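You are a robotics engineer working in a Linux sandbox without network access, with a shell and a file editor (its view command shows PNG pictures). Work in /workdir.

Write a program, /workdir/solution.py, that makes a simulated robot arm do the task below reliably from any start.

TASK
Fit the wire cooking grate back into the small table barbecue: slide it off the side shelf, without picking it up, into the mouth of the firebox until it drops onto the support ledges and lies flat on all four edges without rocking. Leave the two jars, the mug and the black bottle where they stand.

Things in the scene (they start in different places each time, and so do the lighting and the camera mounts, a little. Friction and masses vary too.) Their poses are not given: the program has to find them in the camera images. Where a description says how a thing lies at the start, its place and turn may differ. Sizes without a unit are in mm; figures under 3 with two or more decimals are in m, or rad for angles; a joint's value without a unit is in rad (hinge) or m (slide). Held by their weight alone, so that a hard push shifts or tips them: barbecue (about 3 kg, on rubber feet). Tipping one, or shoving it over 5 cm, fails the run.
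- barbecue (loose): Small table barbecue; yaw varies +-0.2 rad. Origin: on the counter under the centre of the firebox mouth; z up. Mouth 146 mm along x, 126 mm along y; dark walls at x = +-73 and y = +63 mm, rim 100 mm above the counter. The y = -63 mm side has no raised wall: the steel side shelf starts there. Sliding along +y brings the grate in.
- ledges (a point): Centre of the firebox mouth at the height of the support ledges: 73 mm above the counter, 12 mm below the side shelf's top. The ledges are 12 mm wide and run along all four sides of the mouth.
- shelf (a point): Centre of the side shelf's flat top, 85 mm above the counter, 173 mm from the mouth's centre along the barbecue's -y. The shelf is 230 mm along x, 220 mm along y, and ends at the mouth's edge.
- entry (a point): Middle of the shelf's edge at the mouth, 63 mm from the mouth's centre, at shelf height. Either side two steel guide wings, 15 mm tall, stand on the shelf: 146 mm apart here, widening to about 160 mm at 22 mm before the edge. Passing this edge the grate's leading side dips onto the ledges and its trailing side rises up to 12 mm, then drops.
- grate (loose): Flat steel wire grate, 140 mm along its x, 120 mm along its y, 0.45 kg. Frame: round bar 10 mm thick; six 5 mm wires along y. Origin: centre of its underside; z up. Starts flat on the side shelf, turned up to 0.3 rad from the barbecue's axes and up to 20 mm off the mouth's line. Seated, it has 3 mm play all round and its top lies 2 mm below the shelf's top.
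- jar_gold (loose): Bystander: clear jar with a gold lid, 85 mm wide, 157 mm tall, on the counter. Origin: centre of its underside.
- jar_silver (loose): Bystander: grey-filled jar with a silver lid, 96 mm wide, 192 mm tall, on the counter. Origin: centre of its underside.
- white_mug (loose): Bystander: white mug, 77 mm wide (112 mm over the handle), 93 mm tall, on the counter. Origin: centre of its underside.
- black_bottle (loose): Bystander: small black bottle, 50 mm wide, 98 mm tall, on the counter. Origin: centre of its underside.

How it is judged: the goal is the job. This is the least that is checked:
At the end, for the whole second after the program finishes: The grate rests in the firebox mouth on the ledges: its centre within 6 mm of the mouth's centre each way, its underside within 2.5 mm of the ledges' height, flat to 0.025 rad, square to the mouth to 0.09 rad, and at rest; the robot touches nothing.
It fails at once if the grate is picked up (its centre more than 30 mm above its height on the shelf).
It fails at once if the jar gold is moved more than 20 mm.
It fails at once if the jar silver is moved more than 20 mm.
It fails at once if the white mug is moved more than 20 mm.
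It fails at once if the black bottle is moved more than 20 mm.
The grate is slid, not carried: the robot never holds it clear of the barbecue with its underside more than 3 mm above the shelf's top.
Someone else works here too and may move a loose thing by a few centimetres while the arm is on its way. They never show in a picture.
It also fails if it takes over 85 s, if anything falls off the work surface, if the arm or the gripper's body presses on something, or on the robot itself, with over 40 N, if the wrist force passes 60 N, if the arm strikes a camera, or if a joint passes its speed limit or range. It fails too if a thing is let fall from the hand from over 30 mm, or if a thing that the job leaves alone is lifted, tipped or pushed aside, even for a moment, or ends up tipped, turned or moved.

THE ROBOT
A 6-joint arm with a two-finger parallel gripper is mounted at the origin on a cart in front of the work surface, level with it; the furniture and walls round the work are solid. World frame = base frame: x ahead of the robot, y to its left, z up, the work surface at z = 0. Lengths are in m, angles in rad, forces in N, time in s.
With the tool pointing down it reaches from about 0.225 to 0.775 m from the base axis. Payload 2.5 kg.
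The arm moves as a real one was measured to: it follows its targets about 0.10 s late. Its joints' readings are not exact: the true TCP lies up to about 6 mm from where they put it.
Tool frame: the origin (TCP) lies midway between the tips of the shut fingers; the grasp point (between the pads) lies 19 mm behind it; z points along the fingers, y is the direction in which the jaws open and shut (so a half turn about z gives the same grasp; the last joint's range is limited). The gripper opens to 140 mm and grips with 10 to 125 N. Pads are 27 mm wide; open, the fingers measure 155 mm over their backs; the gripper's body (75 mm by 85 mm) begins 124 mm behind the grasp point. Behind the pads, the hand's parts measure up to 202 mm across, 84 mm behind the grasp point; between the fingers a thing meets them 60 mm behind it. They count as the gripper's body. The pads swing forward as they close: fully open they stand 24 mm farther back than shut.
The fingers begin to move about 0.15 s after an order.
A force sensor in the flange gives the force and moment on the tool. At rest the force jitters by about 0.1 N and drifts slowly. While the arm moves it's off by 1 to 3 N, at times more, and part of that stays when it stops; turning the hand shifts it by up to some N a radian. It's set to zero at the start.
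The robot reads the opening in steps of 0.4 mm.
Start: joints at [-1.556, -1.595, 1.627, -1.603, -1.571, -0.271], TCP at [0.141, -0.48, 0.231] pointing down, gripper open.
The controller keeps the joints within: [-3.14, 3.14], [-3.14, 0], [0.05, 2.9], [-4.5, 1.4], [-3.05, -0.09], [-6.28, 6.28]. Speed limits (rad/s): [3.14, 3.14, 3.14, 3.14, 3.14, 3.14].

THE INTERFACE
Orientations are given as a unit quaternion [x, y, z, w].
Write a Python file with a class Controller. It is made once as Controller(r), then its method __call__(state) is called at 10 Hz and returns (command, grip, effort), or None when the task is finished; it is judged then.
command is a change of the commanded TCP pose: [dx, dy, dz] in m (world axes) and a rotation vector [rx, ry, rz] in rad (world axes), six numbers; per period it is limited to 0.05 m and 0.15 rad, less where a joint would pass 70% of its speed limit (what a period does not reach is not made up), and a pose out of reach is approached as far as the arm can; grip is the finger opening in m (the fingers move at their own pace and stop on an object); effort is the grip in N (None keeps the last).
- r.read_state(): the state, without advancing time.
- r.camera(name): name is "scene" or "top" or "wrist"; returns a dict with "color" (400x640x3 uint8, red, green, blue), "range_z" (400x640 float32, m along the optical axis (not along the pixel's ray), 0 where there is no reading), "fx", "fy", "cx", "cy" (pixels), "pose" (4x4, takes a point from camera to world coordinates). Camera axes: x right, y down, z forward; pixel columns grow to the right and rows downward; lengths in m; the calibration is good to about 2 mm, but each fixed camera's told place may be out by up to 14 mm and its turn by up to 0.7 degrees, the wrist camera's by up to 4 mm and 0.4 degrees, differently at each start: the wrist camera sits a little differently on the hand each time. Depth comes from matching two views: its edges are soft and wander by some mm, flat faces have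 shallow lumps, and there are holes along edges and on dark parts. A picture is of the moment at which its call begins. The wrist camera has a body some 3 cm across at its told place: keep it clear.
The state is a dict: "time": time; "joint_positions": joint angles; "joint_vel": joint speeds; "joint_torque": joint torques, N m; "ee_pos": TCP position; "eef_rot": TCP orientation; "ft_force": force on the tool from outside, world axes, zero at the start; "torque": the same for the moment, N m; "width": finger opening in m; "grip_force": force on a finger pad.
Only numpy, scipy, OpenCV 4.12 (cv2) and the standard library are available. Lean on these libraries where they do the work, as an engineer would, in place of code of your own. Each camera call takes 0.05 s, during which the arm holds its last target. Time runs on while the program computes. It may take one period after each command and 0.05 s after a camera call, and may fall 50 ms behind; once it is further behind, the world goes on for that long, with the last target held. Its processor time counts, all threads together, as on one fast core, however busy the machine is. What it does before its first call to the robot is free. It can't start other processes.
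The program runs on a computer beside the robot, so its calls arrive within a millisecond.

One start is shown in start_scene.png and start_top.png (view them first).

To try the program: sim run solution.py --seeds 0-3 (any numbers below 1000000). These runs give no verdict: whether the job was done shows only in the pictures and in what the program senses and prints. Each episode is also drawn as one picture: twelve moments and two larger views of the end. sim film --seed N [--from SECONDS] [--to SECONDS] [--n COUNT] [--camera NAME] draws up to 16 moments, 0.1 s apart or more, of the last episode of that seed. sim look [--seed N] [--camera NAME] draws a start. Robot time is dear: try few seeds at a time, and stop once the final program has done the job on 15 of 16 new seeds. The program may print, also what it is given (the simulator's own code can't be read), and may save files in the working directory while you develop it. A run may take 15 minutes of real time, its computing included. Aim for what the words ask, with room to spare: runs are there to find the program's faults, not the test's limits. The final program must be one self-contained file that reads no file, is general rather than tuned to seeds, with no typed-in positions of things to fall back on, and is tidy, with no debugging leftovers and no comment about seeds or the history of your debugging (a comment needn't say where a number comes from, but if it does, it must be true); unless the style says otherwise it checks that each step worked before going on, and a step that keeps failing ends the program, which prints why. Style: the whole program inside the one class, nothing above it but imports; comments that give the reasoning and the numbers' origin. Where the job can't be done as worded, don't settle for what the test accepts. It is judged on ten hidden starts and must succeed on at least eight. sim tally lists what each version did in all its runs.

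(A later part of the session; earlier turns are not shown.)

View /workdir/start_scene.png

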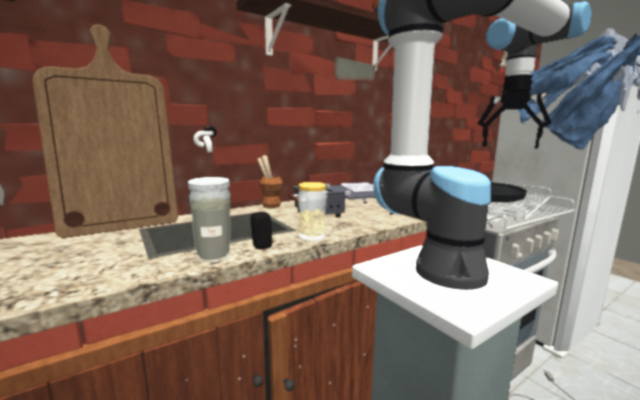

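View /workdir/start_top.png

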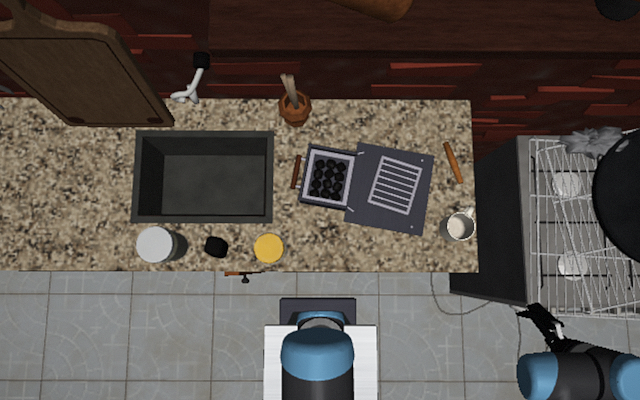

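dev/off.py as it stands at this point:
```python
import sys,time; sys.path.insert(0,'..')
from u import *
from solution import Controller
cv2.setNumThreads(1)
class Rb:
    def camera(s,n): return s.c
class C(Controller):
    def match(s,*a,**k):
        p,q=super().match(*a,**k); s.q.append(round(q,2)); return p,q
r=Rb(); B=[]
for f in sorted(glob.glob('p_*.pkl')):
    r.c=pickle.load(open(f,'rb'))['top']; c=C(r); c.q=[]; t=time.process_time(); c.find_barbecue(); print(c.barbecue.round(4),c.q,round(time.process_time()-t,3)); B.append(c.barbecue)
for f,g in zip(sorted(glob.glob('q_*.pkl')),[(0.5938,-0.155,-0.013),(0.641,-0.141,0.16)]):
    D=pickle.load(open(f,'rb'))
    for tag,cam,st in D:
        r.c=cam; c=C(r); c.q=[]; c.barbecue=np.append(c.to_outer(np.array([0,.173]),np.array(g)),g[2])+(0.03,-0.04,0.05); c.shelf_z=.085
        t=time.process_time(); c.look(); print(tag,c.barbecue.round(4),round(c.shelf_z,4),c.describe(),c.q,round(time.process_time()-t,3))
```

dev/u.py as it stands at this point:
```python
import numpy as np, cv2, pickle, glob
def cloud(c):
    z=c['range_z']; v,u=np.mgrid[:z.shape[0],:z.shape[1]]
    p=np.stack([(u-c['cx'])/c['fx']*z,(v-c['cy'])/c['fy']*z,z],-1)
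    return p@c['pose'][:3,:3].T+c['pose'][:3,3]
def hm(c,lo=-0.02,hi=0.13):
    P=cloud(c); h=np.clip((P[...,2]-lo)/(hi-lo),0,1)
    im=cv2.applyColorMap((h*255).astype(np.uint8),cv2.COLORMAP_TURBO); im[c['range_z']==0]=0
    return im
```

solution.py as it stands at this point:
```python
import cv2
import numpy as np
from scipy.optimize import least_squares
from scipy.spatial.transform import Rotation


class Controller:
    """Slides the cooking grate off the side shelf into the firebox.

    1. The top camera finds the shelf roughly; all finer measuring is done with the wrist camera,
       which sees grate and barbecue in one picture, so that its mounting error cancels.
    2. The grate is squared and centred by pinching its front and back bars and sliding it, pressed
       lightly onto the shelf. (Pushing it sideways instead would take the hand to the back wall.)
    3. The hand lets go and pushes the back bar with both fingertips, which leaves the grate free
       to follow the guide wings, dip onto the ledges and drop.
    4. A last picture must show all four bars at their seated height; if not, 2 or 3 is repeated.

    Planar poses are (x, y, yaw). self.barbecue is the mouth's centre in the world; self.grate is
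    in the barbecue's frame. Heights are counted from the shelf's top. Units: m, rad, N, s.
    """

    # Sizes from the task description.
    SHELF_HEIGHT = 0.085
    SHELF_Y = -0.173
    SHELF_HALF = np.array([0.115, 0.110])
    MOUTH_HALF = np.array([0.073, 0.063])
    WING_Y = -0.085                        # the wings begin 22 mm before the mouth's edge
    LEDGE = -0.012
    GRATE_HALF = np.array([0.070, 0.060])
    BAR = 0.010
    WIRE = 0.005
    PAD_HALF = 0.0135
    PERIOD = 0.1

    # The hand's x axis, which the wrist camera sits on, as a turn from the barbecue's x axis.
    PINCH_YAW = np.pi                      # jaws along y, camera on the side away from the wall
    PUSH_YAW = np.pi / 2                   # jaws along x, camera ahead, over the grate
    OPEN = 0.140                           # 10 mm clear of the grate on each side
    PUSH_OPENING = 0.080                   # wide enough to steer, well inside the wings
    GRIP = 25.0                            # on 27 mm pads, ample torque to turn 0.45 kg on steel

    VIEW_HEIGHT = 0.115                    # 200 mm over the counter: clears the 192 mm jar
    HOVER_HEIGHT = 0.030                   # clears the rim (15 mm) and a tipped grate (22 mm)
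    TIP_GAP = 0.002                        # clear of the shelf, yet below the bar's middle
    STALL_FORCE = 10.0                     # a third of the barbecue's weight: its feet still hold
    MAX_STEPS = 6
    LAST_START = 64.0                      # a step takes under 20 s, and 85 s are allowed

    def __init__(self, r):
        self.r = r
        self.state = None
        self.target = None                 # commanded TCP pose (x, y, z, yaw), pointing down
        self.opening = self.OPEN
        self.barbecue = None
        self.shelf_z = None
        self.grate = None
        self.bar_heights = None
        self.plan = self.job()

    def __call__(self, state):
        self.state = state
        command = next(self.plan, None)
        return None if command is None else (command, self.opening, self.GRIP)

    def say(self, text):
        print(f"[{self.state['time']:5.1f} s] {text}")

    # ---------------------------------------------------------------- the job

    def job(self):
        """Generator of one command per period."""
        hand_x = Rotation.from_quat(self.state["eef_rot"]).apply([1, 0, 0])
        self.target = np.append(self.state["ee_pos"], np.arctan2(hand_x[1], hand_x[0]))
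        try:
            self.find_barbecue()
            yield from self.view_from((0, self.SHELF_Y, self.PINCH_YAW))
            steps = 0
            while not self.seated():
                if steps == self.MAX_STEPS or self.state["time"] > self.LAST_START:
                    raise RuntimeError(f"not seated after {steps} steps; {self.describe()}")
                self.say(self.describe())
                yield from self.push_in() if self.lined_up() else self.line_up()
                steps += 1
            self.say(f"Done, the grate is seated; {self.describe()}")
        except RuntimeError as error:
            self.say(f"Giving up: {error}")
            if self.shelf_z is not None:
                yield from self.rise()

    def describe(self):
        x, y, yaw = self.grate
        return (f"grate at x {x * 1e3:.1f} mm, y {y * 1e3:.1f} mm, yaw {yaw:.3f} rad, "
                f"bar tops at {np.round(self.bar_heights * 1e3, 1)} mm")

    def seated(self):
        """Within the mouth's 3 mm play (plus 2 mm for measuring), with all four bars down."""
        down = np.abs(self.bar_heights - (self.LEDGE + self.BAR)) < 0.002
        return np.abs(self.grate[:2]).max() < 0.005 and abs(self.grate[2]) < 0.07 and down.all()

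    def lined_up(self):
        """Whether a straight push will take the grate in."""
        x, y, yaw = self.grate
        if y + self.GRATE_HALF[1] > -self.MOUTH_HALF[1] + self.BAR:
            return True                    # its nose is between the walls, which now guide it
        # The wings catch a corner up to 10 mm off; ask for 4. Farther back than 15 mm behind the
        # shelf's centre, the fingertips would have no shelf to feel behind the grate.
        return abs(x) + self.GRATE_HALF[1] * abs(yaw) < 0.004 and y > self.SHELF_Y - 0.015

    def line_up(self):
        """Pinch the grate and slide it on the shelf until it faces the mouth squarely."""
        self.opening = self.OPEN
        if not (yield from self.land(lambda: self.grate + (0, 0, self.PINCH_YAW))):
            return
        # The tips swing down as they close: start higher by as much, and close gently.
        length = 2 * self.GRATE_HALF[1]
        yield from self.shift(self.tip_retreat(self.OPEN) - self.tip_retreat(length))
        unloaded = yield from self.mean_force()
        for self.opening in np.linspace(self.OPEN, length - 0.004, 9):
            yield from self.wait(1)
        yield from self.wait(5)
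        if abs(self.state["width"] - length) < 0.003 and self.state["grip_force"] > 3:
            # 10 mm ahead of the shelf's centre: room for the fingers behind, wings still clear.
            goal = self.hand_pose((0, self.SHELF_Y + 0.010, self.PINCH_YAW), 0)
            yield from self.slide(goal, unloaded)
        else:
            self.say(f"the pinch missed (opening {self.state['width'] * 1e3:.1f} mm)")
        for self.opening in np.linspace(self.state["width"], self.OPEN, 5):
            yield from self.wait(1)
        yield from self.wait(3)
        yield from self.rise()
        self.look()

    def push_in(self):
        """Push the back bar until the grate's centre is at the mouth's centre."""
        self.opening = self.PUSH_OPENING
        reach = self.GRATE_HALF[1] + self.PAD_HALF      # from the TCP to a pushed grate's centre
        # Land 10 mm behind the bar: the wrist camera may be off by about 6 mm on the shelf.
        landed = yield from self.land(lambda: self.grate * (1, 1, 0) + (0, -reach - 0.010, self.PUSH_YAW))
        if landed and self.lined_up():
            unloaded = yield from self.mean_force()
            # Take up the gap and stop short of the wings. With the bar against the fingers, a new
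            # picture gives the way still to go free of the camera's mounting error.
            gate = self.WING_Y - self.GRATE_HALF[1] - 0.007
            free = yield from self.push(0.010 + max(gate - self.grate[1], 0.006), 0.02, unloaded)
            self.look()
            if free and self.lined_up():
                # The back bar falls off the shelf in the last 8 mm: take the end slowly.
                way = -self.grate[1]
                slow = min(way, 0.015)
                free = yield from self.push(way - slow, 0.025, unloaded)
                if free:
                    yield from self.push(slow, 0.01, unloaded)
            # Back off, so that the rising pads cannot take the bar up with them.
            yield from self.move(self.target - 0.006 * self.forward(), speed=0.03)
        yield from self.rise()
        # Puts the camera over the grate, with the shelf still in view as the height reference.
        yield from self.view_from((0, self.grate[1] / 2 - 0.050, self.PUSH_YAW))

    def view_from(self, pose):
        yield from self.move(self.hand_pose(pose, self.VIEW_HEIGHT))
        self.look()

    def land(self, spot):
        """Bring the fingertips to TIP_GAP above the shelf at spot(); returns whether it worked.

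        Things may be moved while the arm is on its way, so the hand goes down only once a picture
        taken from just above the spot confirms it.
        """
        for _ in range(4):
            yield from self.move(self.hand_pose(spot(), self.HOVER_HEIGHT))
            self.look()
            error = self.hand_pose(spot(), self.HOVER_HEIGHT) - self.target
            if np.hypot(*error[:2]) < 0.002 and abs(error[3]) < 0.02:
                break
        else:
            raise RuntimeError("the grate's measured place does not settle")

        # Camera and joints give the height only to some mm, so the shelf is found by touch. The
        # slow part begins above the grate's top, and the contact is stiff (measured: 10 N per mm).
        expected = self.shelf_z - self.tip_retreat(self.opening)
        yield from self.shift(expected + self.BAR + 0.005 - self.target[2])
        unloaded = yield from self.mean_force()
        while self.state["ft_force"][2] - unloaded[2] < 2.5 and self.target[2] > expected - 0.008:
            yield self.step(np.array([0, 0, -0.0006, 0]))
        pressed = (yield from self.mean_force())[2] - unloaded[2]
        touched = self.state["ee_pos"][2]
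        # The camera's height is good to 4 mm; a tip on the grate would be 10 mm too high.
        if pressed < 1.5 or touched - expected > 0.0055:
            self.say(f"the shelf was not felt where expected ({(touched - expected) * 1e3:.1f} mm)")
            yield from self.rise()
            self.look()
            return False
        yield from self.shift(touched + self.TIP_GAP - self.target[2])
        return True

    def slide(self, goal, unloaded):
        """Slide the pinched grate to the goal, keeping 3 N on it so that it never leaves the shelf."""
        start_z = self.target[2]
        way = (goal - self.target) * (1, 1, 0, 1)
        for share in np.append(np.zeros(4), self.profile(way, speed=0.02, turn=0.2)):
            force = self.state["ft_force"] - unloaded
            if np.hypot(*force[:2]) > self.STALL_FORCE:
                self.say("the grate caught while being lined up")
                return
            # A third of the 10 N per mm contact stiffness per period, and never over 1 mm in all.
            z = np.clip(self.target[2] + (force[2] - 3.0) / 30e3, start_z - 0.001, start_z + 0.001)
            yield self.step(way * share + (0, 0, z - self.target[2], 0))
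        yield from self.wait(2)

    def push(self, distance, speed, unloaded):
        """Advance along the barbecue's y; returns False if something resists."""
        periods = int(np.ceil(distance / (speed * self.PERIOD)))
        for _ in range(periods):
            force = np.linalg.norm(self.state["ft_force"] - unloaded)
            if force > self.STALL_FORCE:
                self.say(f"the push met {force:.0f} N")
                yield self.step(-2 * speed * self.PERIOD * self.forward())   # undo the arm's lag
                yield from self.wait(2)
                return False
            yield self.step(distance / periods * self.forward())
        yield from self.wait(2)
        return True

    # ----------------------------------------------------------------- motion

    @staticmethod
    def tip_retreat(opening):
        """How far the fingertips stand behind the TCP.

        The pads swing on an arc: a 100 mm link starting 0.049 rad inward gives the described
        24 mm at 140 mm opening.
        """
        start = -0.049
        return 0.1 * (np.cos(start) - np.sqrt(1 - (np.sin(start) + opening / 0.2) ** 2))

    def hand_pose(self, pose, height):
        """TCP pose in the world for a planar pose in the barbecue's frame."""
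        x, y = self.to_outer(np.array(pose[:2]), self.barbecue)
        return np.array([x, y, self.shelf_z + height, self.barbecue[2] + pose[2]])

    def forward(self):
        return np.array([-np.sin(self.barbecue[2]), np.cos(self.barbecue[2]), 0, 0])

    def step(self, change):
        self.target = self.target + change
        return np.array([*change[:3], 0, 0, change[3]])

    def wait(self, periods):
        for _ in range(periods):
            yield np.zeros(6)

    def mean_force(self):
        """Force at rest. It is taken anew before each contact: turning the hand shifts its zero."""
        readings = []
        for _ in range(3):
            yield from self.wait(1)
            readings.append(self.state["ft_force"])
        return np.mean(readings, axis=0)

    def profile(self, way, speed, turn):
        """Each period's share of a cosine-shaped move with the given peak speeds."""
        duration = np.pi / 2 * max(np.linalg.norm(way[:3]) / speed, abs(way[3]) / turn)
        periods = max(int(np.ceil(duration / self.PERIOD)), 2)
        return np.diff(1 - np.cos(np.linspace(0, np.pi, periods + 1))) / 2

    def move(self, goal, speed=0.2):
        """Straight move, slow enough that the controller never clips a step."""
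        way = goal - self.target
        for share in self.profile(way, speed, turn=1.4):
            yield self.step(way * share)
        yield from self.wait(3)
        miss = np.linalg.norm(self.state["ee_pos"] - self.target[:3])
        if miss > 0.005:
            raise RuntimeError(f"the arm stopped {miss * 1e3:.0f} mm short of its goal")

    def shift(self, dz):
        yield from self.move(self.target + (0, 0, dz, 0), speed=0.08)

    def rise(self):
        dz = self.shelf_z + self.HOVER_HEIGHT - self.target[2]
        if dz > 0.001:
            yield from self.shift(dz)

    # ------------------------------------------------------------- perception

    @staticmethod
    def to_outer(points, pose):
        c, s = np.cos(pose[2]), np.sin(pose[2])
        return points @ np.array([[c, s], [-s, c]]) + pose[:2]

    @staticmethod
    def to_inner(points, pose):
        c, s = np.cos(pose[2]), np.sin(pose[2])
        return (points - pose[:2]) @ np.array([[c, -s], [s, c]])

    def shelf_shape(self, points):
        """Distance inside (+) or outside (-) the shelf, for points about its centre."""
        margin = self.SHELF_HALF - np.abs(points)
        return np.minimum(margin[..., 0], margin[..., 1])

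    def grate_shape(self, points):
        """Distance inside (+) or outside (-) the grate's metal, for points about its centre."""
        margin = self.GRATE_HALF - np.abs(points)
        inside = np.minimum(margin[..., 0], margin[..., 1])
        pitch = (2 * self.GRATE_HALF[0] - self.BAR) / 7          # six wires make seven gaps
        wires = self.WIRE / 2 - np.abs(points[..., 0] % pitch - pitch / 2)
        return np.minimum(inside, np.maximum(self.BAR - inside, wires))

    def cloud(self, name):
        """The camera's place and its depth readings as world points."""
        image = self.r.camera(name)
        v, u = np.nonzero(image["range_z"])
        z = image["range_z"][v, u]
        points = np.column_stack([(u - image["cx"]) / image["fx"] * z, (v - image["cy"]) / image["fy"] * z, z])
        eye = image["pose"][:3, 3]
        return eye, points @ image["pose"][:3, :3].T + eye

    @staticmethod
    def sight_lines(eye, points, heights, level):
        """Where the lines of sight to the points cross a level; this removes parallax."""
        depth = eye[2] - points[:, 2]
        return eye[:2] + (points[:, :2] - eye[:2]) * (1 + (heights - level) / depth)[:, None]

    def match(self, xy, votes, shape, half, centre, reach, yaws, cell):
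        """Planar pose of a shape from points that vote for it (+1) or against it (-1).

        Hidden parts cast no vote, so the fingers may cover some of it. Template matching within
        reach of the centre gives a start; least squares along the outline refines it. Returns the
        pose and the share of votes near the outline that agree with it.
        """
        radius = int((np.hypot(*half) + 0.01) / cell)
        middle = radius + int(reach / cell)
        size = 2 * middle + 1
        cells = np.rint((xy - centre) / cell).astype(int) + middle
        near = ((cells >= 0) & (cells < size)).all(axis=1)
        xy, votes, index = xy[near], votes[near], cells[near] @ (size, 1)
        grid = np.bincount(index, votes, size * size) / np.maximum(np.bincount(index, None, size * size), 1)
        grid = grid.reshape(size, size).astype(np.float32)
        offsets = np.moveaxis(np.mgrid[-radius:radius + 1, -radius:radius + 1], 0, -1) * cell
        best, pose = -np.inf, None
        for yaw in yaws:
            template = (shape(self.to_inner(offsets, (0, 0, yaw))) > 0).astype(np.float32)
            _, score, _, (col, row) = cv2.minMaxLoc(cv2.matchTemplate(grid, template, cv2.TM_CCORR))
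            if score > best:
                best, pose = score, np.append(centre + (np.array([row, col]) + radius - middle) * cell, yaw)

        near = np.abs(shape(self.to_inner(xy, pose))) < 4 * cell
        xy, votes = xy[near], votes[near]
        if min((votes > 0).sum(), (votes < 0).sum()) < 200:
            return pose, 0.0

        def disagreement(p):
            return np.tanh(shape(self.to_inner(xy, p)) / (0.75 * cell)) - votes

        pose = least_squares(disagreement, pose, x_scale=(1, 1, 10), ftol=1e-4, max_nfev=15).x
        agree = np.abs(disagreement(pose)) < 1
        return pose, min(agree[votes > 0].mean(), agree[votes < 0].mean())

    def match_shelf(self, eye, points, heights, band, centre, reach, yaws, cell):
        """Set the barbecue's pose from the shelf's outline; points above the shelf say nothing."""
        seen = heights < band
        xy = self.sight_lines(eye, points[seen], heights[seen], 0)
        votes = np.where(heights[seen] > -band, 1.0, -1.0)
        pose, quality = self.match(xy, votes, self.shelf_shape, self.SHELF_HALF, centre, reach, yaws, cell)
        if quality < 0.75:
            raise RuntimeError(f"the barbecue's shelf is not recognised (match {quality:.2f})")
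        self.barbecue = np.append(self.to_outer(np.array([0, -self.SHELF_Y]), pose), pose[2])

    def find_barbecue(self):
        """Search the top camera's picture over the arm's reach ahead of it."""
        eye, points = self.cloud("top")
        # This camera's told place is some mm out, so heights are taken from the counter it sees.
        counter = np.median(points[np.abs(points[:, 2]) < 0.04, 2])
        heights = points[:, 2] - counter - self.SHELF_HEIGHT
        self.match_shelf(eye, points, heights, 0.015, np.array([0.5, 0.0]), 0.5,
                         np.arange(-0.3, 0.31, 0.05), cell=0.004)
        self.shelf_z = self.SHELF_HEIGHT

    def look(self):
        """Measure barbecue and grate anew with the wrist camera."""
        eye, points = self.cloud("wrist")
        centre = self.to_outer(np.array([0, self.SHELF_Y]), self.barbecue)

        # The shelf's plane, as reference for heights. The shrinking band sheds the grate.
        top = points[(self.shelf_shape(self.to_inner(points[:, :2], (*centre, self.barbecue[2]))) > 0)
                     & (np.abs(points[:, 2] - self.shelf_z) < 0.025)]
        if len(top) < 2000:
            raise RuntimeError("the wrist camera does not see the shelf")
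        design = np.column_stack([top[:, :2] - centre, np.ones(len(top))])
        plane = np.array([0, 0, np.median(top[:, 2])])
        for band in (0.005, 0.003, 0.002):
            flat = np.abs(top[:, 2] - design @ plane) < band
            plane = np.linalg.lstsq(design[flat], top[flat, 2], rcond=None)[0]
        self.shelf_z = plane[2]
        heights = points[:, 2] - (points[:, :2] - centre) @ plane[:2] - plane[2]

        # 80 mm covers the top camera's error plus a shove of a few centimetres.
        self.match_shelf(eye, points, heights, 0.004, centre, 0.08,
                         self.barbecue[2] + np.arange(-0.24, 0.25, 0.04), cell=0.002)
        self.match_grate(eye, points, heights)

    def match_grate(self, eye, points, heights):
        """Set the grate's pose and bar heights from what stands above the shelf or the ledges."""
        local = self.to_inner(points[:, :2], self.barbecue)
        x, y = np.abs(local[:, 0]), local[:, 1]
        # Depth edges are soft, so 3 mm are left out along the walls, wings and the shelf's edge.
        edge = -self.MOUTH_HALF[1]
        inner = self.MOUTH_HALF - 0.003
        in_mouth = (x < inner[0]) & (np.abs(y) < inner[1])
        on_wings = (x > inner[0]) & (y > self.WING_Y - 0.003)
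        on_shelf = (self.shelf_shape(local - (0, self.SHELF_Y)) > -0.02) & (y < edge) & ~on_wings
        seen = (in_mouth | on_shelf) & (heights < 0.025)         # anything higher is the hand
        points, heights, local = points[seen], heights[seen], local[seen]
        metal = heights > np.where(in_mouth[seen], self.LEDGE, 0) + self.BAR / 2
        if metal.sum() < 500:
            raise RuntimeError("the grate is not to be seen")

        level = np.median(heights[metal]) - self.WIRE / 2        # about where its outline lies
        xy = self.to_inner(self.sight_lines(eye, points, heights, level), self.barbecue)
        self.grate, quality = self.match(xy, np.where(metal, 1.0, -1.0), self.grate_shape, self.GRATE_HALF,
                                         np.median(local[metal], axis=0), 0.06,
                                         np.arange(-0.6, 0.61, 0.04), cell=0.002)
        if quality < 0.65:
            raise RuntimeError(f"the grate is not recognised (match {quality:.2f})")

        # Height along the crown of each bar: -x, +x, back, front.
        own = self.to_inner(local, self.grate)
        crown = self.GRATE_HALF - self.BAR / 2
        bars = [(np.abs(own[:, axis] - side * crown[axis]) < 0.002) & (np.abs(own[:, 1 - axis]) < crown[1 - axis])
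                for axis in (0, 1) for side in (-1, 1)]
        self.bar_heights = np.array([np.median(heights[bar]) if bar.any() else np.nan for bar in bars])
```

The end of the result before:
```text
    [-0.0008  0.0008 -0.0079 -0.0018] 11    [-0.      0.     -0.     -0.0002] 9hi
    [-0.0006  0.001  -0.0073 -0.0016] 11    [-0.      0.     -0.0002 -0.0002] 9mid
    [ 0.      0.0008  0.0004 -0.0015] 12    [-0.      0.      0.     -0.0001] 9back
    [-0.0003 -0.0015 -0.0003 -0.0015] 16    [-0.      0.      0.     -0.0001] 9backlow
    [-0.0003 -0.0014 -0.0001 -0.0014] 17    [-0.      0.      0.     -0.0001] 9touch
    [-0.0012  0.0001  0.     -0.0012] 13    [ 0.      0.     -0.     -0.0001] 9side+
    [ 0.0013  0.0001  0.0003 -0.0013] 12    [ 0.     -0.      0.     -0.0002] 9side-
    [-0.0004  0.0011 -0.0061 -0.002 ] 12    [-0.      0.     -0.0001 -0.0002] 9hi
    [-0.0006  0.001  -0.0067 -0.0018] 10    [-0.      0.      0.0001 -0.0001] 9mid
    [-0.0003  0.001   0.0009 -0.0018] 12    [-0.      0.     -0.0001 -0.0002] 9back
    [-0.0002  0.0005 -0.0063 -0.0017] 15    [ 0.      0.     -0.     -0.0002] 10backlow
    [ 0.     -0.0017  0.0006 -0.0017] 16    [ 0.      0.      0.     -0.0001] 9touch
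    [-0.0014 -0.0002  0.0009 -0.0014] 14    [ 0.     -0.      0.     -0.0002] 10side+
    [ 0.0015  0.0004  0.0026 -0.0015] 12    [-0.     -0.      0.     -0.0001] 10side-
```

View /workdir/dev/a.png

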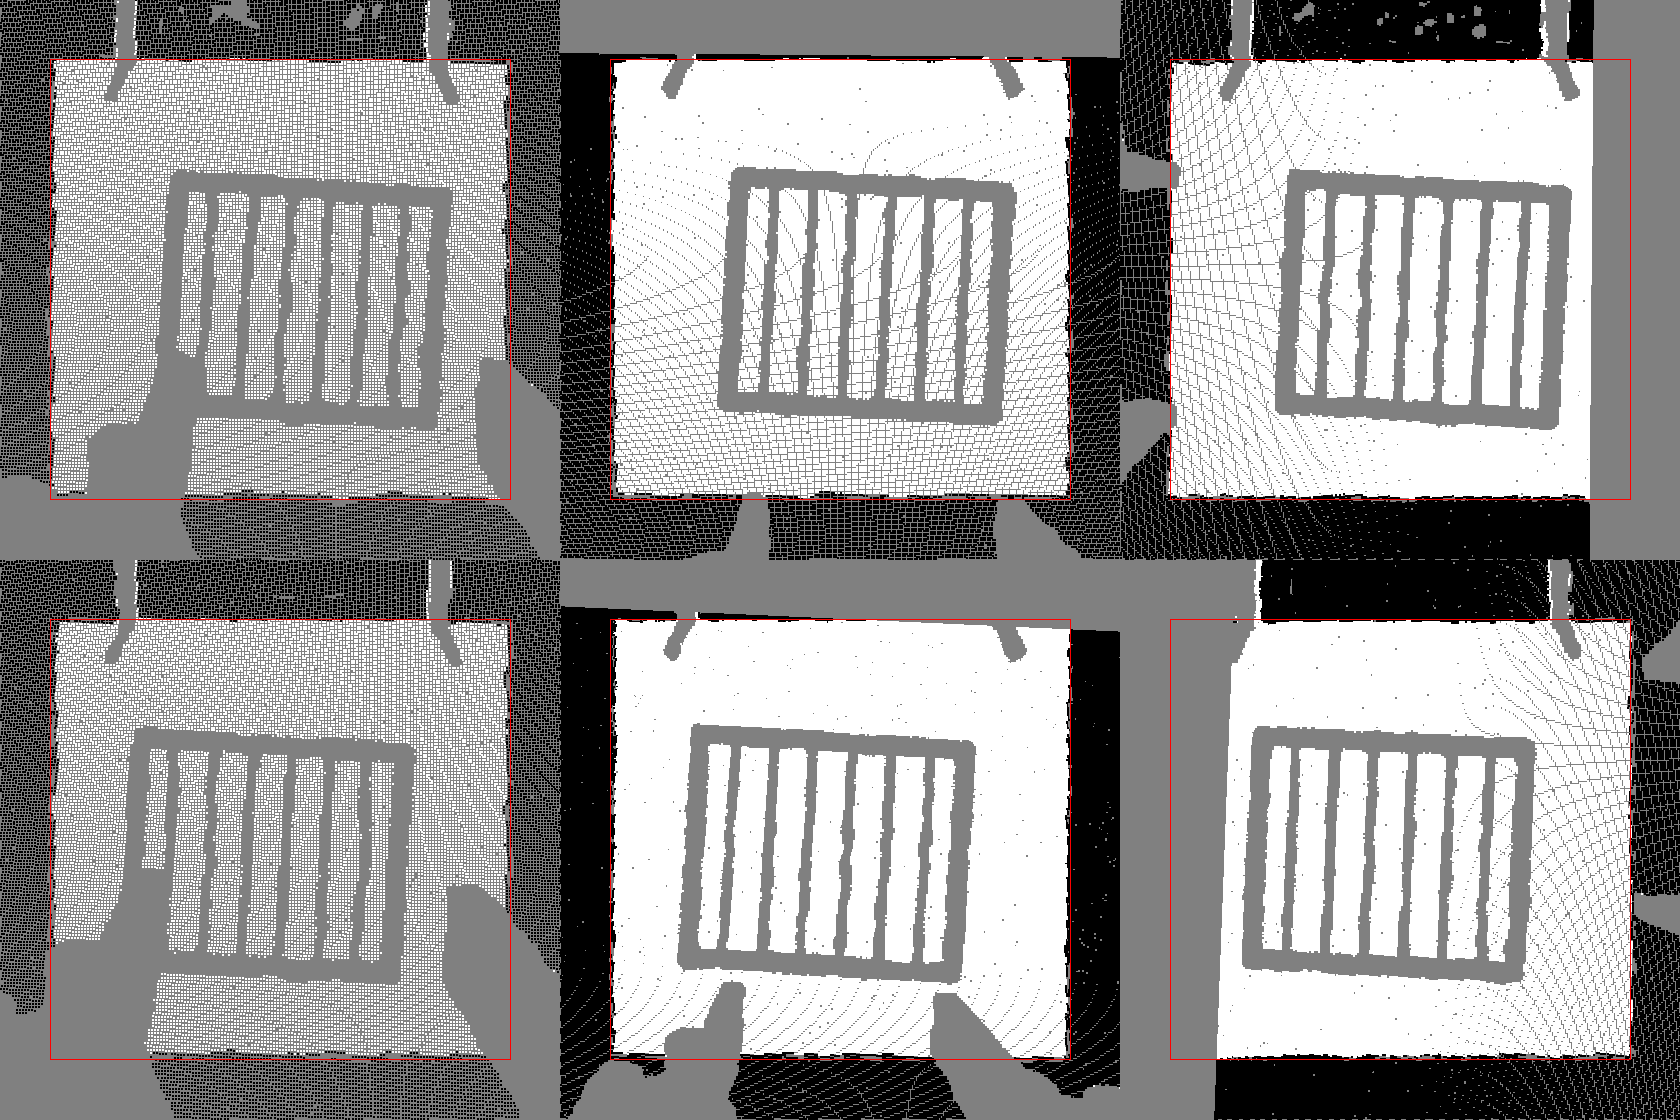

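```bash
cd /workdir; python3 - <<'E'
s=open('solution.py').read()
s=s.replace('''        def disagreement(p):
            return np.tanh(shape(self.to_inner(xy, p)) / (0.75 * cell)) - votes

        pose = least_squares(disagreement, pose, x_scale=(1, 1, 10), ftol=1e-4, max_nfev=15).x
        agree = np.abs(disagreement(pose)) < 1
        return pose, min(''','''        # Soft depth edges shrink an outline (measured: 1.5 mm at the shelf), so an inset is fitted too.
        def disagreement(p):
            return np.tanh((shape(self.to_inner(xy, p)) - p[3]) / (0.75 * cell)) - votes

        fit = least_squares(disagreement, np.append(pose, 0), x_scale=(1, 1, 10, 1), ftol=1e-5, max_nfev=20)
        agree = np.abs(fit.fun) < 1
        return fit.x[:3], min(''')
open('solution.py','w').write(s)
E
cat > dev/mk.py <<'E'
# builds a logging copy of the solution
s=open('/workdir/solution.py').read()
s=s.replace('class Controller:','class Base:')+'''

import pickle, time, sys
class Controller(Base):
    def __init__(s,r):
        super().__init__(r); s.log=[]; s.cams=[]; s.q=[]
        class W:
            def camera(_,n):
                c=r.camera(n); s.cams.append((n,c,s.state['time'],None if s.barbecue is None else s.barbecue.copy(),s.shelf_z)); return c
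        s.r=W()
    def match(s,*a,**k):
        p,q=super().match(*a,**k); s.q.append(round(float(q),2)); return p,q
    def look(s):
        super().look(); s.say('   look bbq %s z %.4f %s q%s'%(s.barbecue.round(4),s.shelf_z,s.describe(),s.q[-2:]))
    def land(s,spot):
        ok=yield from super().land(spot); s.say('   landed %s dz %.1f'%(ok,1e3*(s.target[2]-s.TIP_GAP-s.shelf_z+s.tip_retreat(s.opening)))); return ok
    def __call__(s,st):
        o=super().__call__(st)
        g=s.plan; names=[]
        while g is not None and hasattr(g,'gi_code'): names.append(g.gi_code.co_name); g=g.gi_yieldfrom
        s.log.append((st,s.target.copy(),s.opening,'/'.join(names[1:])))
        if o is None:
            n='/workdir/dev/r_%d.pkl'%(time.time()*1000); print(n); pickle.dump((s.log,s.cams),open(n,'wb'))
        return o
'''
open('/workdir/dev/logged.py','w').write(s)
E
cd dev; python3 off.py; python3 mk.py; cd ..; sim run dev/logged.py --seeds 0-1
```

```text
[ 0.6002 -0.011  -0.0064] [np.float64(0.89)] 0.253
[ 0.58   -0.0337  0.0334] [np.float64(0.87)] 0.219
[ 0.5978  0.0179 -0.0366] [np.float64(0.89)] 0.177
[0.6089 0.0284 0.1729] [np.float64(0.86)] 0.173
[ 0.6545 -0.0609 -0.0895] [np.float64(0.87)] 0.164
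[0.454  0.0411 0.0633] [np.float64(0.9)] 0.167
hi [0.5825 0.0142 0.0044] 0.0802 grate at x 11.7 mm, y -183.1 mm, yaw -0.061 rad, bar tops at [9.3 9.6 9.5 9.5] mm [np.float64(0.95), np.float64(0.9)] 0.42
mid [0.5832 0.0142 0.0006] 0.0803 grate at x 12.1 mm, y -183.1 mm, yaw -0.057 rad, bar tops at [9.6 9.7 9.4 9.7] mm [np.float64(0.95), np.float64(0.91)] 0.504
back [0.5815 0.0136 0.0011] 0.0808 grate at x 12.1 mm, y -182.5 mm, yaw -0.056 rad, bar tops at [9.7 9.7 9.6 9.7] mm [np.float64(0.97), np.float64(0.92)] 0.534
backlow [5.82e-01 1.33e-02 4.00e-04] 0.0809 grate at x 12.0 mm, y -182.3 mm, yaw -0.055 rad, bar tops at [9.5 9.7 9.7 9.7] mm [np.float64(0.98), np.float64(0.92)] 0.631
touch [0.582  0.0133 0.0016] 0.081 grate at x 11.9 mm, y -182.5 mm, yaw -0.056 rad, bar tops at [9.7 9.7 9.7 9.7] mm [np.float64(0.98), np.float64(0.92)] 0.679
side+ [0.5819 0.0202 0.0014] 0.0796 grate at x 11.6 mm, y -182.7 mm, yaw -0.057 rad, bar tops at [9.6 9.6 9.7 9.6] mm [np.float64(0.97), np.float64(0.92)] 0.526
side- [5.872e-01 1.300e-02 4.000e-04] 0.0811 grate at x 12.2 mm, y -182.6 mm, yaw -0.056 rad, bar tops at [9.7 9.7 9.6 9.6] mm [np.float64(0.96), np.float64(0.91)] 0.614
hi [0.609  0.0067 0.2011] 0.0809 grate at x -7.5 mm, y -181.2 mm, yaw -0.052 rad, bar tops at [9.4 9.8 9.2 9.6] mm [np.float64(0.95), np.float64(0.9)] 0.433
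mid [0.6093 0.0064 0.1986] 0.0807 grate at x -7.1 mm, y -181.1 mm, yaw -0.051 rad, bar tops at [9.5 9.9 9.6 9.7] mm [np.float64(0.95), np.float64(0.91)] 0.486
back [0.6076 0.0055 0.2008] 0.0813 grate at x -7.5 mm, y -180.6 mm, yaw -0.056 rad, bar tops at [9.5 9.6 9.6 9.7] mm [np.float64(0.96), np.float64(0.91)] 0.535
backlow [0.6073 0.0054 0.2027] 0.0812 grate at x -7.4 mm, y -180.7 mm, yaw -0.057 rad, bar tops at [9.7 9.6 9.6 9.7] mm [np.float64(0.97), np.float64(0.91)] 0.569
touch [0.6078 0.0053 0.2009] 0.0812 grate at x -7.6 mm, y -180.6 mm, yaw -0.054 rad, bar tops at [9.6 9.7 9.8 9.7] mm [np.float64(0.98), np.float64(0.92)] 0.623
side+ [0.6103 0.0154 0.2007] 0.08 grate at x -8.0 mm, y -180.5 mm, yaw -0.054 rad, bar tops at [9.6 9.8 9.6 9.7] mm [np.float64(0.97), np.float64(0.92)] 0.581
side- [0.6168 0.0022 0.199 ] 0.0811 grate at x -7.1 mm, y -180.4 mm, yaw -0.051 rad, bar tops at [9.6 9.7 9.7 9.7] mm [np.float64(0.97), np.float64(0.92)] 0.55
seed 0: ran (39.41 s, 0.81 s of it while the program computed)
  peaks (forces smoothed over 0.04 s; joint_speed as a share of its limit): {'wrist_N': 9.12, 'joint_speed': 0.4}
  printed:
    [  5.3 s]    look bbq [0.5868 0.0154 0.003 ] z 0.0810 grate at x 12.4 mm, y -182.6 mm, yaw -0.057 rad, bar tops at [9.7 9.4 9.7 9.7] mm q[0.97, 0.9]
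    [  5.3 s] grate at x 12.4 mm, y -182.6 mm, yaw -0.057 rad, bar tops at [9.7 9.4 9.7 9.7] mm
    [  6.6 s]    look bbq [0.5867 0.0151 0.0013] z 0.0812 grate at x 12.3 mm, y -182.4 mm, yaw -0.055 rad, bar tops at [9.8 9.7 9.7 9.8] mm q[0.98, 0.91]
    [ 11.4 s]    landed True dz 1.1
    [ 18.1 s]    look bbq [0.5868 0.0156 0.0021] z 0.0811 grate at x -0.7 mm, y -164.1 mm, yaw -0.001 rad, bar tops at [9.8 9.7 9.8 9.7] mm q[0.97, 0.92]
    [ 18.1 s] grate at x -0.7 mm, y -164.1 mm, yaw -0.001 rad, bar tops at [9.8 9.7 9.8 9.7] mm
    [ 20.3 s]    look bbq [0.582  0.0137 0.0024] z 0.0816 grate at x -1.3 mm, y -164.4 mm, yaw -0.003 rad, bar tops at [9.8 9.7 9.8 9.8] mm q[0.98, 0.93]
    [ 21.0 s]    look bbq [0.582  0.0137 0.0025] z 0.0816 grate at x -1.3 mm, y -164.3 mm, yaw -0.002 rad, bar tops at [9.7 9.8 9.7 9.8] mm q[0.98, 0.92]
    [ 25.7 s]    landed True dz 0.0
    [ 27.4 s]    look bbq [0.5823 0.0139 0.0037] z 0.0815 grate at x -1.7 mm, y -155.7 mm, yaw 0.001 rad, bar tops at [9.8 9.8 9.8 9.8] mm q[0.97, 0.92]
    [ 38.0 s]    look bbq [0.5833 0.0141 0.0047] z 0.0807 grate at x -2.5 mm, y -2.2 mm, yaw -0.004 rad, bar tops at [-2.4 -3.1 -2.3 -2.9] mm q[0.79, 0.89]
    [ 38.0 s] Done, the grate is seated; grate at x -2.5 mm, y -2.2 mm, yaw -0.004 rad, bar tops at [-2.4 -3.1 -2.3 -2.9] mm
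    /workdir/dev/r_1799217804247.pkl
seed 1: ran (39.37 s, 0.77 s of it while the program computed)
  peaks (forces smoothed over 0.04 s; joint_speed as a share of its limit): {'wrist_N': 12.38, 'joint_speed': 0.4}
  printed:
    [  5.5 s]    look bbq [0.6159 0.0051 0.2014] z 0.0813 grate at x -7.0 mm, y -180.6 mm, yaw -0.054 rad, bar tops at [9.7 9.4 9.6 9.5] mm q[0.96, 0.91]
    [  5.5 s] grate at x -7.0 mm, y -180.6 mm, yaw -0.054 rad, bar tops at [9.7 9.4 9.6 9.5] mm
    [  6.8 s]    look bbq [0.6154 0.0043 0.2002] z 0.0812 grate at x -7.1 mm, y -180.2 mm, yaw -0.052 rad, bar tops at [9.7 9.5 9.7 9.6] mm q[0.97, 0.92]
    [ 11.7 s]    landed True dz 0.9
    [ 18.0 s]    look bbq [0.6156 0.0045 0.2023] z 0.0811 grate at x -1.6 mm, y -167.5 mm, yaw -0.003 rad, bar tops at [9.7 9.6 9.7 9.7] mm q[0.96, 0.92]
    [ 18.0 s] grate at x -1.6 mm, y -167.5 mm, yaw -0.003 rad, bar tops at [9.7 9.6 9.7 9.7] mm
    [ 20.2 s]    look bbq [0.6076 0.0046 0.2025] z 0.0816 grate at x -2.0 mm, y -167.2 mm, yaw -0.003 rad, bar tops at [9.7 9.7 9.6 9.7] mm q[0.98, 0.92]
    [ 20.9 s]    look bbq [0.6081 0.0052 0.1984] z 0.0816 grate at x -2.0 mm, y -167.5 mm, yaw 0.000 rad, bar tops at [9.7 9.7 9.7 9.7] mm q[0.98, 0.91]
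    [ 25.6 s]    landed True dz -0.1
    [ 27.4 s]    look bbq [0.6081 0.0054 0.2012] z 0.0814 grate at x -2.5 mm, y -155.0 mm, yaw 0.004 rad, bar tops at [9.8 9.7 9.8 9.8] mm q[0.98, 0.92]
    [ 37.9 s]    look bbq [0.6091 0.0065 0.2011] z 0.0809 grate at x -2.4 mm, y -3.2 mm, yaw -0.001 rad, bar tops at [-2.3 -3.  -2.3 -3. ] mm q[0.78, 0.91]
    [ 37.9 s] Done, the grate is seated; grate at x -2.4 mm, y -3.2 mm, yaw -0.001 rad, bar tops at [-2.3 -3.  -2.3 -3. ] mm
    /workdir/dev/r_1799217806602.pkl
seed 0 drawn, picture: /workdir/pics/film_10_0.png
seed 1 drawn, picture: /workdir/pics/film_10_1.png
2 run
```

View /workdir/pics/film_10_1.png

```bash
cd /workdir/dev; cat > tr.py <<'E'
import sys; from u import *
log,cams=pickle.load(open(sys.argv[1],'rb')); a,b=map(float,sys.argv[2:4]); k=int(sys.argv[4]) if len(sys.argv)>4 else 1
f0=None
for st,tg,op,n in log[::k]:
    if a<=st['time']<=b:
        if f0 is None: f0=st['ft_force']
        print('%.1f'%st['time'],(st['ee_pos']*1e3).round(1),'%.1f'%(tg[2]*1e3),(st['ft_force']-f0).round(1),'%.1f %.1f'%(st['width']*1e3,st['grip_force']),n)
E
python3 tr.py r_1799217806602.pkl 10.2 17.5; python3 tr.py r_1799217806602.pkl 25.6 36 2
```

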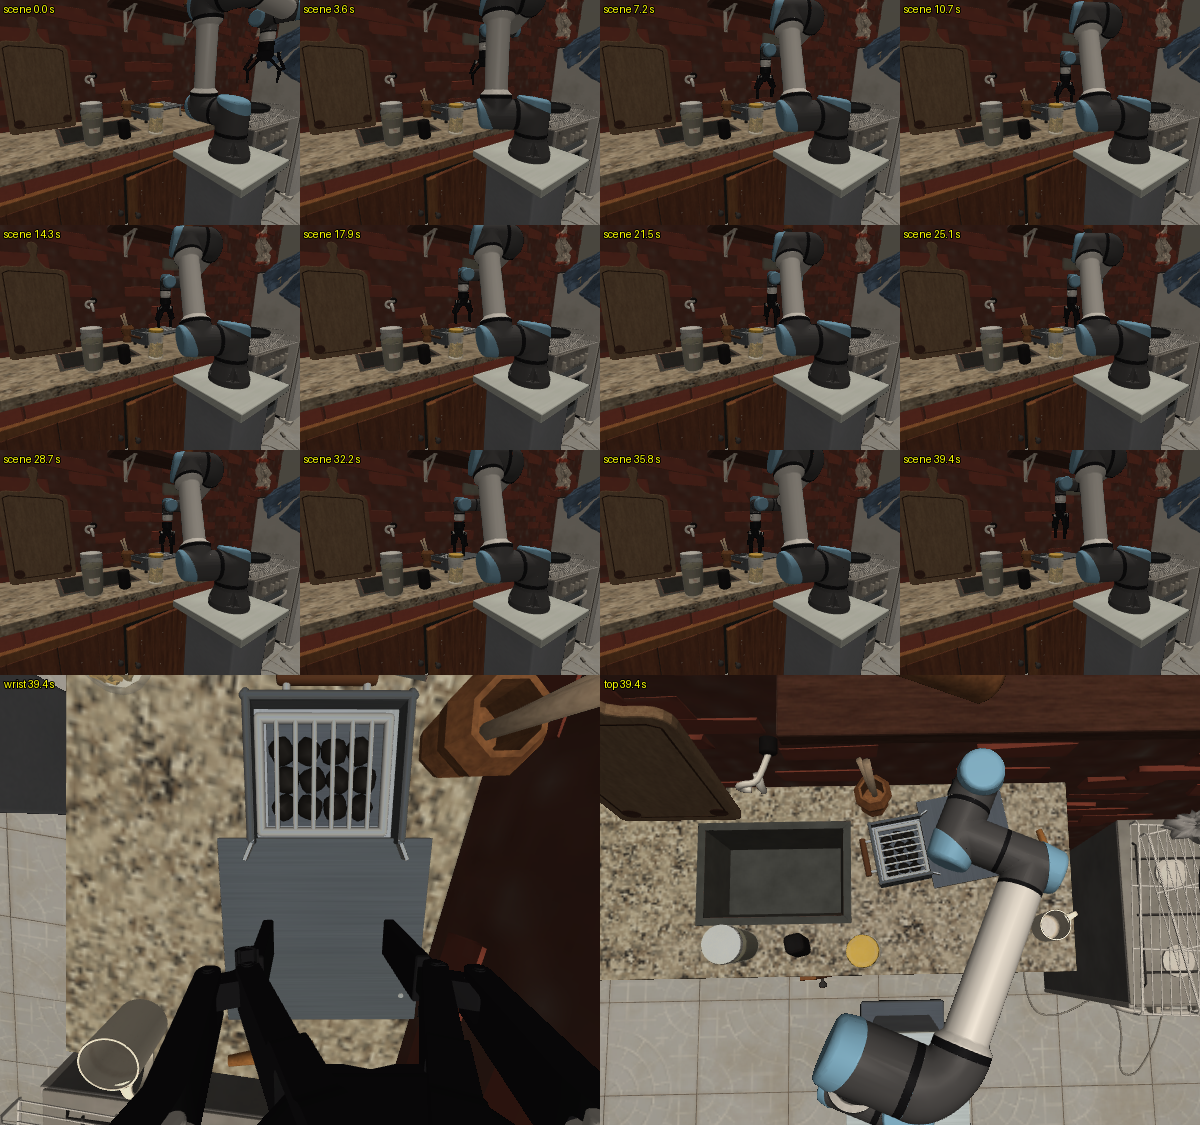

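```text
10.3 [ 645.1 -173.2   61.3] 60.2 [0. 0. 0.] 139.9 0.0 line_up/land/land
10.4 [ 645.1 -173.2   60.7] 59.6 [0.1 0.3 0.2] 139.9 0.0 line_up/land/land
10.5 [ 645.1 -173.2   60.1] 59.0 [0.1 0.3 0.2] 139.9 0.0 line_up/land/land
10.6 [ 645.1 -173.2   59.5] 58.4 [-0.1  0.4  0.1] 139.9 0.0 line_up/land/land
10.7 [ 645.1 -173.2   58.9] 57.8 [-0.1  0.3  0.1] 139.9 0.0 line_up/land/land
10.8 [ 645.1 -173.2   58.4] 57.2 [-0.1  0.3  0.1] 139.9 0.0 line_up/land/land
10.9 [ 645.2 -173.2   58.1] 57.2 [-3.   0.7  8.8] 139.9 4.3 line_up/land/land/mean_force/wait
11.0 [ 645.2 -173.2   58.1] 57.2 [-4.3  0.8 12. ] 139.9 5.8 line_up/land/land/mean_force/wait
11.1 [ 645.2 -173.2   58.1] 57.2 [-4.4  0.8 11.6] 139.9 5.7 line_up/land/land/mean_force/wait
11.2 [ 645.2 -173.2   58.1] 58.7 [-4.4  0.9 11.6] 139.9 5.7 line_up/land/land/shift/move
11.3 [ 645.2 -173.2   58.3] 60.1 [-2.   0.9  3.7] 139.9 1.8 line_up/land/land/shift/move
11.4 [ 645.1 -173.2   58.9] 60.1 [ 0.5  0.4 -0. ] 139.9 0.0 line_up/land/land/shift/move/wait
11.5 [ 645.1 -173.2   59.9] 60.1 [ 0.1 -0.  -0.1] 139.9 0.0 line_up/land/land/shift/move/wait
11.6 [ 645.1 -173.2   60.1] 60.1 [ 0.2  0.1 -0.3] 139.9 0.0 line_up/land/land/shift/move/wait
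11.7 [ 645.1 -173.2   60.1] 63.9 [ 0.3  0.  -0.2] 139.9 0.0 line_up/shift/move
11.8 [ 645.  -173.1   60.9] 67.6 [ 0.   0.4 -1. ] 139.9 0.0 line_up/shift/move
11.9 [ 645.1 -173.2   64.3] 67.6 [-0.3  0.2 -0.5] 139.9 0.0 line_up/shift/move/wait
12.0 [ 645.2 -173.2   67.2] 67.6 [-0.  -0.2 -0.1] 139.9 0.0 line_up/shift/move/wait
12.1 [ 645.2 -173.2   67.6] 67.6 [-0.   0.2 -0.7] 139.9 0.0 line_up/shift/move/wait
12.2 [ 645.1 -173.2   67.6] 67.6 [-0.2  0.1 -0.7] 139.9 0.0 line_up/mean_force/wait
12.3 [ 645.1 -173.2   67.6] 67.6 [ 0.   0.  -0.7] 139.9 0.0 line_up/mean_force/wait
12.4 [ 645.1 -173.2   67.6] 67.6 [ 0.   0.1 -0.8] 139.9 0.0 line_up/mean_force/wait
12.5 [ 645.1 -173.2   67.6] 67.6 [-0.   0.1 -0.5] 139.9 0.0 line_up/wait
12.6 [ 645.1 -173.2   67.6] 67.6 [-0.   0.2 -0.5] 139.9 0.0 line_up/wait
12.7 [ 645.1 -173.2   67.7] 67.6 [ 0.2  0.2 -0.6] 139.9 0.0 line_up/wait
12.8 [ 645.1 -173.2   67.6] 67.6 [-0.   0.2 -0.7] 137.2 0.0 line_up/wait
12.9 [ 645.1 -173.2   67.6] 67.6 [ 0.   0.3 -0.6] 134.2 0.0 line_up/wait
13.0 [ 645.1 -173.2   67.6] 67.6 [ 0.1  0.  -0.7] 131.2 0.0 line_up/wait
13.1 [ 645.1 -173.2   67.6] 67.6 [-0.1  0.4 -0.5] 128.1 0.0 line_up/wait
13.2 [ 645.2 -173.1   67.7] 67.6 [-0.1  0.2 -0.5] 125.1 0.0 line_up/wait
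13.3 [ 645.2 -173.    67.7] 67.6 [ 0.   0.3 -0.6] 122.1 0.0 line_up/wait
13.4 [ 645.2 -173.2   67.8] 67.6 [-1.4  1.4  3.2] 119.4 8.2 line_up/wait
13.5 [ 645.4 -173.3   68.3] 67.6 [-1.7  1.1  6.3] 117.9 27.6 line_up/wait
13.6 [ 645.4 -173.3   68.3] 67.6 [-1.5  1.2  6.7] 117.9 27.6 line_up/wait
13.7 [ 645.4 -173.3   68.3] 67.6 [-1.5  1.1  6.7] 117.9 27.6 line_up/wait
13.8 [ 645.4 -173.2   68.3] 67.6 [-1.4  1.3  6.5] 117.9 27.6 line_up/wait
13.9 [ 645.4 -173.2   68.3] 67.8 [-1.3  1.   6.8] 117.9 27.6 line_up/slide
14.0 [ 645.4 -173.2   68.3] 67.9 [-0.8  0.8  5.9] 117.9 27.6 line_up/slide
14.1 [ 645.4 -173.2   68.4] 68.0 [-0.4  1.1  4.7] 117.9 27.5 line_up/slide
14.2 [ 645.4 -173.2   68.4] 68.0 [-0.1  0.8  3.7] 117.9 27.7 line_up/slide
14.3 [ 645.4 -173.2   68.4] 68.1 [0.2 0.8 3.1] 117.9 27.9 line_up/slide
14.4 [ 645.4 -173.2   68.4] 68.1 [0.2 0.4 2.9] 117.9 28.0 line_up/slide
14.5 [ 645.4 -173.    68.4] 68.1 [ 0.2 -0.7  2.3] 117.9 28.1 line_up/slide
14.6 [ 645.4 -172.6   68.4] 68.1 [-0.2 -1.1  2.5] 117.9 28.1 line_up/slide
14.7 [ 645.5 -171.6   68.4] 68.1 [ 0.  -1.5  2.3] 117.9 28.1 line_up/slide
14.8 [ 645.7 -170.4   68.4] 68.1 [-0.  -1.8  2.2] 117.9 28.1 line_up/slide
14.9 [ 646.  -168.9   68.4] 68.1 [-0.2 -1.8  2.7] 117.9 28.1 line_up/slide
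15.0 [ 646.2 -167.2   68.4] 68.1 [-0.2 -2.1  2.8] 117.9 28.1 line_up/slide
15.1 [ 646.5 -165.3   68.4] 68.1 [ 0.  -2.1  2.6] 117.9 28.1 line_up/slide
15.2 [ 646.8 -163.5   68.4] 68.1 [-0.2 -2.1  2.3] 117.9 28.1 line_up/slide
15.3 [ 647.  -161.7   68.4] 68.1 [-0.5 -1.6  1.9] 117.9 28.1 line_up/slide
15.4 [ 647.3 -160.    68.4] 68.1 [ 0.2 -2.5  2.4] 117.9 28.1 line_up/slide
15.5 [ 647.5 -158.6   68.4] 68.1 [-0.1 -2.4  2.7] 117.9 28.1 line_up/slide
15.6 [ 647.7 -157.4   68.4] 68.1 [-0.4 -2.1  2.2] 117.9 28.1 line_up/slide
15.7 [ 647.8 -156.5   68.4] 68.1 [-0.4 -2.1  2.4] 117.9 28.1 line_up/slide
15.8 [ 647.9 -156.    68.4] 68.1 [-0.2 -1.9  2. ] 117.9 28.1 line_up/slide/wait
15.9 [ 647.9 -155.8   68.4] 68.1 [-0.4 -2.1  2.2] 117.9 28.1 line_up/slide/wait
16.0 [ 648.  -155.7   68.4] 68.1 [-0.4 -2.   2.3] 117.9 28.1 line_up/wait
16.1 [ 648.  -155.7   68.4] 68.1 [-0.4 -1.9  2.2] 117.9 28.1 line_up/wait
16.2 [ 647.9 -155.7   68.4] 68.1 [-0.3 -2.   1.6] 117.9 25.4 line_up/wait
16.3 [ 647.8 -155.5   68.1] 68.1 [-0.2 -0.1 -0.4] 123.2 0.0 line_up/wait
16.4 [ 647.8 -155.5   68.1] 68.1 [-0.4 -0.3 -0. ] 128.5 0.0 line_up/wait
16.5 [ 647.8 -155.5   68.1] 68.1 [-0.5 -0.2 -0.4] 134.2 0.0 line_up/wait
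16.6 [ 647.8 -155.4   68.1] 68.1 [-0.2 -0.2 -0.4] 139.9 0.0 line_up/wait
16.7 [ 647.8 -155.4   68.1] 68.1 [-0.5 -0.2 -0.6] 139.9 0.0 line_up/wait
16.8 [ 647.8 -155.5   68.1] 69.4 [-0.4 -0.3 -0.5] 139.9 0.0 line_up/rise/shift/move
16.9 [ 647.8 -155.4   68.4] 73.2 [-0.4 -0.1 -0.7] 139.9 0.0 line_up/rise/shift/move
17.0 [ 647.7 -155.4   70.1] 78.9 [-0.3 -0.3 -0.7] 139.9 0.0 line_up/rise/shift/move
17.1 [ 647.7 -155.4   74. ] 85.9 [-0.  -0.2 -1.4] 139.9 0.0 line_up/rise/shift/move
17.2 [ 647.8 -155.4   79.8] 93.4 [ 0.5  0.6 -1.2] 139.9 0.0 line_up/rise/shift/move
17.3 [ 647.8 -155.5   86.8] 100.4 [-0.1 -0.4 -0.8] 139.9 0.0 line_up/rise/shift/move
17.4 [ 647.8 -155.5   94.1] 106.2 [-0.1 -0.5 -1.4] 139.9 0.0 line_up/rise/shift/move
17.5 [ 647.9 -155.5  100.9] 109.9 [ 0.4  0.  -0.6] 139.9 0.0 line_up/rise/shift/move
25.6 [ 656.1 -241.4   77.2] 77.2 [0. 0. 0.] 80.1 0.0 push_in/mean_force/wait
25.9 [ 656.1 -241.4   77.2] 77.2 [ 0.1  0.1 -0. ] 80.1 0.0 push_in/push
26.1 [ 655.6 -239.2   77.2] 77.2 [ 0.5 -0.8  0.2] 80.1 0.0 push_in/push
26.2 [ 654.8 -235.4   77.2] 77.2 [ 0.4 -0.7 -0.3] 80.1 0.0 push_in/push
26.4 [ 654.1 -231.5   77.2] 77.2 [-0.3 -0.8 -0.1] 80.1 0.0 push_in/push
26.6 [ 653.3 -227.8   77.2] 77.2 [ 0.4 -2.1  0.3] 80.1 0.6 push_in/push
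26.9 [ 652.5 -224.    77.2] 77.2 [-0.1 -1.8  0.1] 80.1 0.6 push_in/push
27.1 [ 651.8 -220.2   77.2] 77.2 [ 0.  -1.5  0.3] 80.1 0.6 push_in/push
27.2 [ 651.1 -216.7   77.2] 77.2 [ 0.  -1.5 -0.1] 80.1 0.5 push_in/push/wait
27.6 [ 650.9 -216.    77.2] 77.2 [ 0.4 -2.2 -0.2] 80.1 0.6 push_in/push
27.8 [ 650.  -211.4   77.2] 77.2 [ 0.3 -1.7  0.1] 80.1 0.6 push_in/push
28.0 [ 649.  -206.6   77.2] 77.2 [ 0.5 -1.7  0.1] 80.1 0.6 push_in/push
28.2 [ 648.  -201.8   77.2] 77.2 [ 0.6 -2.  -0.3] 80.1 0.6 push_in/push
28.4 [ 647.  -197.    77.2] 77.2 [-0.1 -2.3 -0.3] 80.1 0.6 push_in/push
28.6 [ 646.1 -192.2   77.2] 77.2 [ 0.  -2.  -0.1] 80.1 0.6 push_in/push
28.8 [ 645.1 -187.4   77.3] 77.2 [ 0.3 -1.6 -0.1] 80.1 0.6 push_in/push
29.0 [ 644.2 -182.6   77.2] 77.2 [ 1.2 -1.9  0.1] 80.1 0.7 push_in/push
29.2 [ 643.2 -177.7   77.2] 77.2 [ 0.5 -1.9 -0.5] 80.1 0.6 push_in/push
29.4 [ 642.2 -172.9   77.3] 77.2 [ 0.8 -1.6 -0.3] 80.1 0.6 push_in/push
29.6 [ 641.2 -168.1   77.3] 77.2 [ 1.3 -2.1 -0.2] 80.1 0.6 push_in/push
29.8 [ 640.2 -163.3   77.2] 77.2 [ 0.7 -1.8 -0.3] 80.1 0.6 push_in/push
30.0 [ 639.3 -158.5   77.3] 77.2 [ 0.8 -1.8 -0.3] 80.1 0.6 push_in/push
30.2 [ 638.3 -153.7   77.3] 77.2 [ 0.9 -1.4 -0.3] 80.1 0.6 push_in/push
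30.4 [ 637.3 -148.8   77.3] 77.2 [ 1.7 -1.7 -0.2] 80.1 0.6 push_in/push
30.6 [ 636.4 -144.    77.3] 77.2 [ 1.3 -2.1 -0. ] 80.1 0.7 push_in/push
30.8 [ 635.4 -139.2   77.3] 77.2 [ 1.3 -2.2  0.2] 80.1 0.7 push_in/push
31.0 [ 634.5 -134.4   77.3] 77.2 [ 1.1 -2.1  0. ] 80.1 0.7 push_in/push
31.2 [ 633.5 -129.6   77.4] 77.2 [ 1.2 -1.8  0.8] 80.1 0.8 push_in/push
31.4 [ 632.6 -124.9   77.5] 77.2 [ 1.5 -2.2  1.7] 80.1 0.8 push_in/push
31.6 [ 631.6 -120.    77.5] 77.2 [ 1.  -1.8  1.4] 80.1 0.7 push_in/push
31.8 [ 630.4 -115.1   77.3] 77.2 [-0.1 -0.4  0.4] 80.1 0.0 push_in/push
32.0 [ 629.3 -110.2   77.2] 77.2 [ 0.  -1.4 -0.5] 80.1 0.3 push_in/push
32.2 [ 628.4 -105.4   77.2] 77.2 [-0.2 -1.6 -0.3] 80.1 0.3 push_in/push
32.4 [ 627.4 -100.6   77.2] 77.2 [-0.2 -0.8 -0.7] 80.1 0.3 push_in/push
32.6 [626.4 -95.8  77.1] 77.2 [ 0.  -1.5 -0.7] 80.1 0.4 push_in/push
32.8 [625.4 -91.   77.1] 77.2 [ 0.1 -1.4 -0.7] 80.1 0.4 push_in/push
33.0 [624.4 -86.2  77.1] 77.2 [-0.2 -1.5 -0.7] 80.1 0.4 push_in/push
33.2 [623.4 -81.4  77.1] 77.2 [ 0.  -1.6 -0.3] 80.1 0.4 push_in/push/wait
33.4 [623.  -79.2  77.2] 77.2 [ 0.1 -1.5 -0.6] 80.1 0.4 push_in/push
33.6 [622.8 -78.1  77.1] 77.2 [ 0.2 -1.9 -0.5] 80.1 0.4 push_in/push
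33.8 [622.4 -76.2  77.1] 77.2 [ 0.3 -1.4 -0.9] 80.1 0.4 push_in/push
34.0 [622.  -74.2  77.1] 77.2 [ 0.5 -1.8 -1.3] 80.1 0.5 push_in/push
34.2 [621.6 -72.3  77.1] 77.2 [-0.  -1.5 -0.3] 80.1 0.3 push_in/push
34.4 [621.2 -70.2  77.2] 77.2 [-0.1 -0.9  0.2] 80.1 0.0 push_in/push
34.6 [620.8 -68.2  77.2] 77.2 [-0.3 -0.6  0.9] 80.1 0.0 push_in/push
34.8 [620.4 -66.3  77.2] 77.2 [-0.  -0.9 -0. ] 80.1 0.0 push_in/push
35.0 [620.1 -64.6  77.2] 77.2 [-0.2 -0.8  0.2] 80.1 0.0 push_in/push/wait
35.2 [620.1 -64.7  77.2] 77.2 [-0.2 -0.4  0.2] 80.1 0.0 push_in/move
35.4 [620.7 -67.6  77.2] 77.2 [-0.3  0.1  0.5] 80.1 0.0 push_in/move
35.6 [621.2 -70.2  77.2] 77.2 [-0.1 -0.3 -0.1] 80.1 0.0 push_in/move/wait
35.8 [621.2 -70.3  77.2] 78.9 [-0.4  0.3  0.1] 80.1 0.0 push_in/rise/shift/move
```

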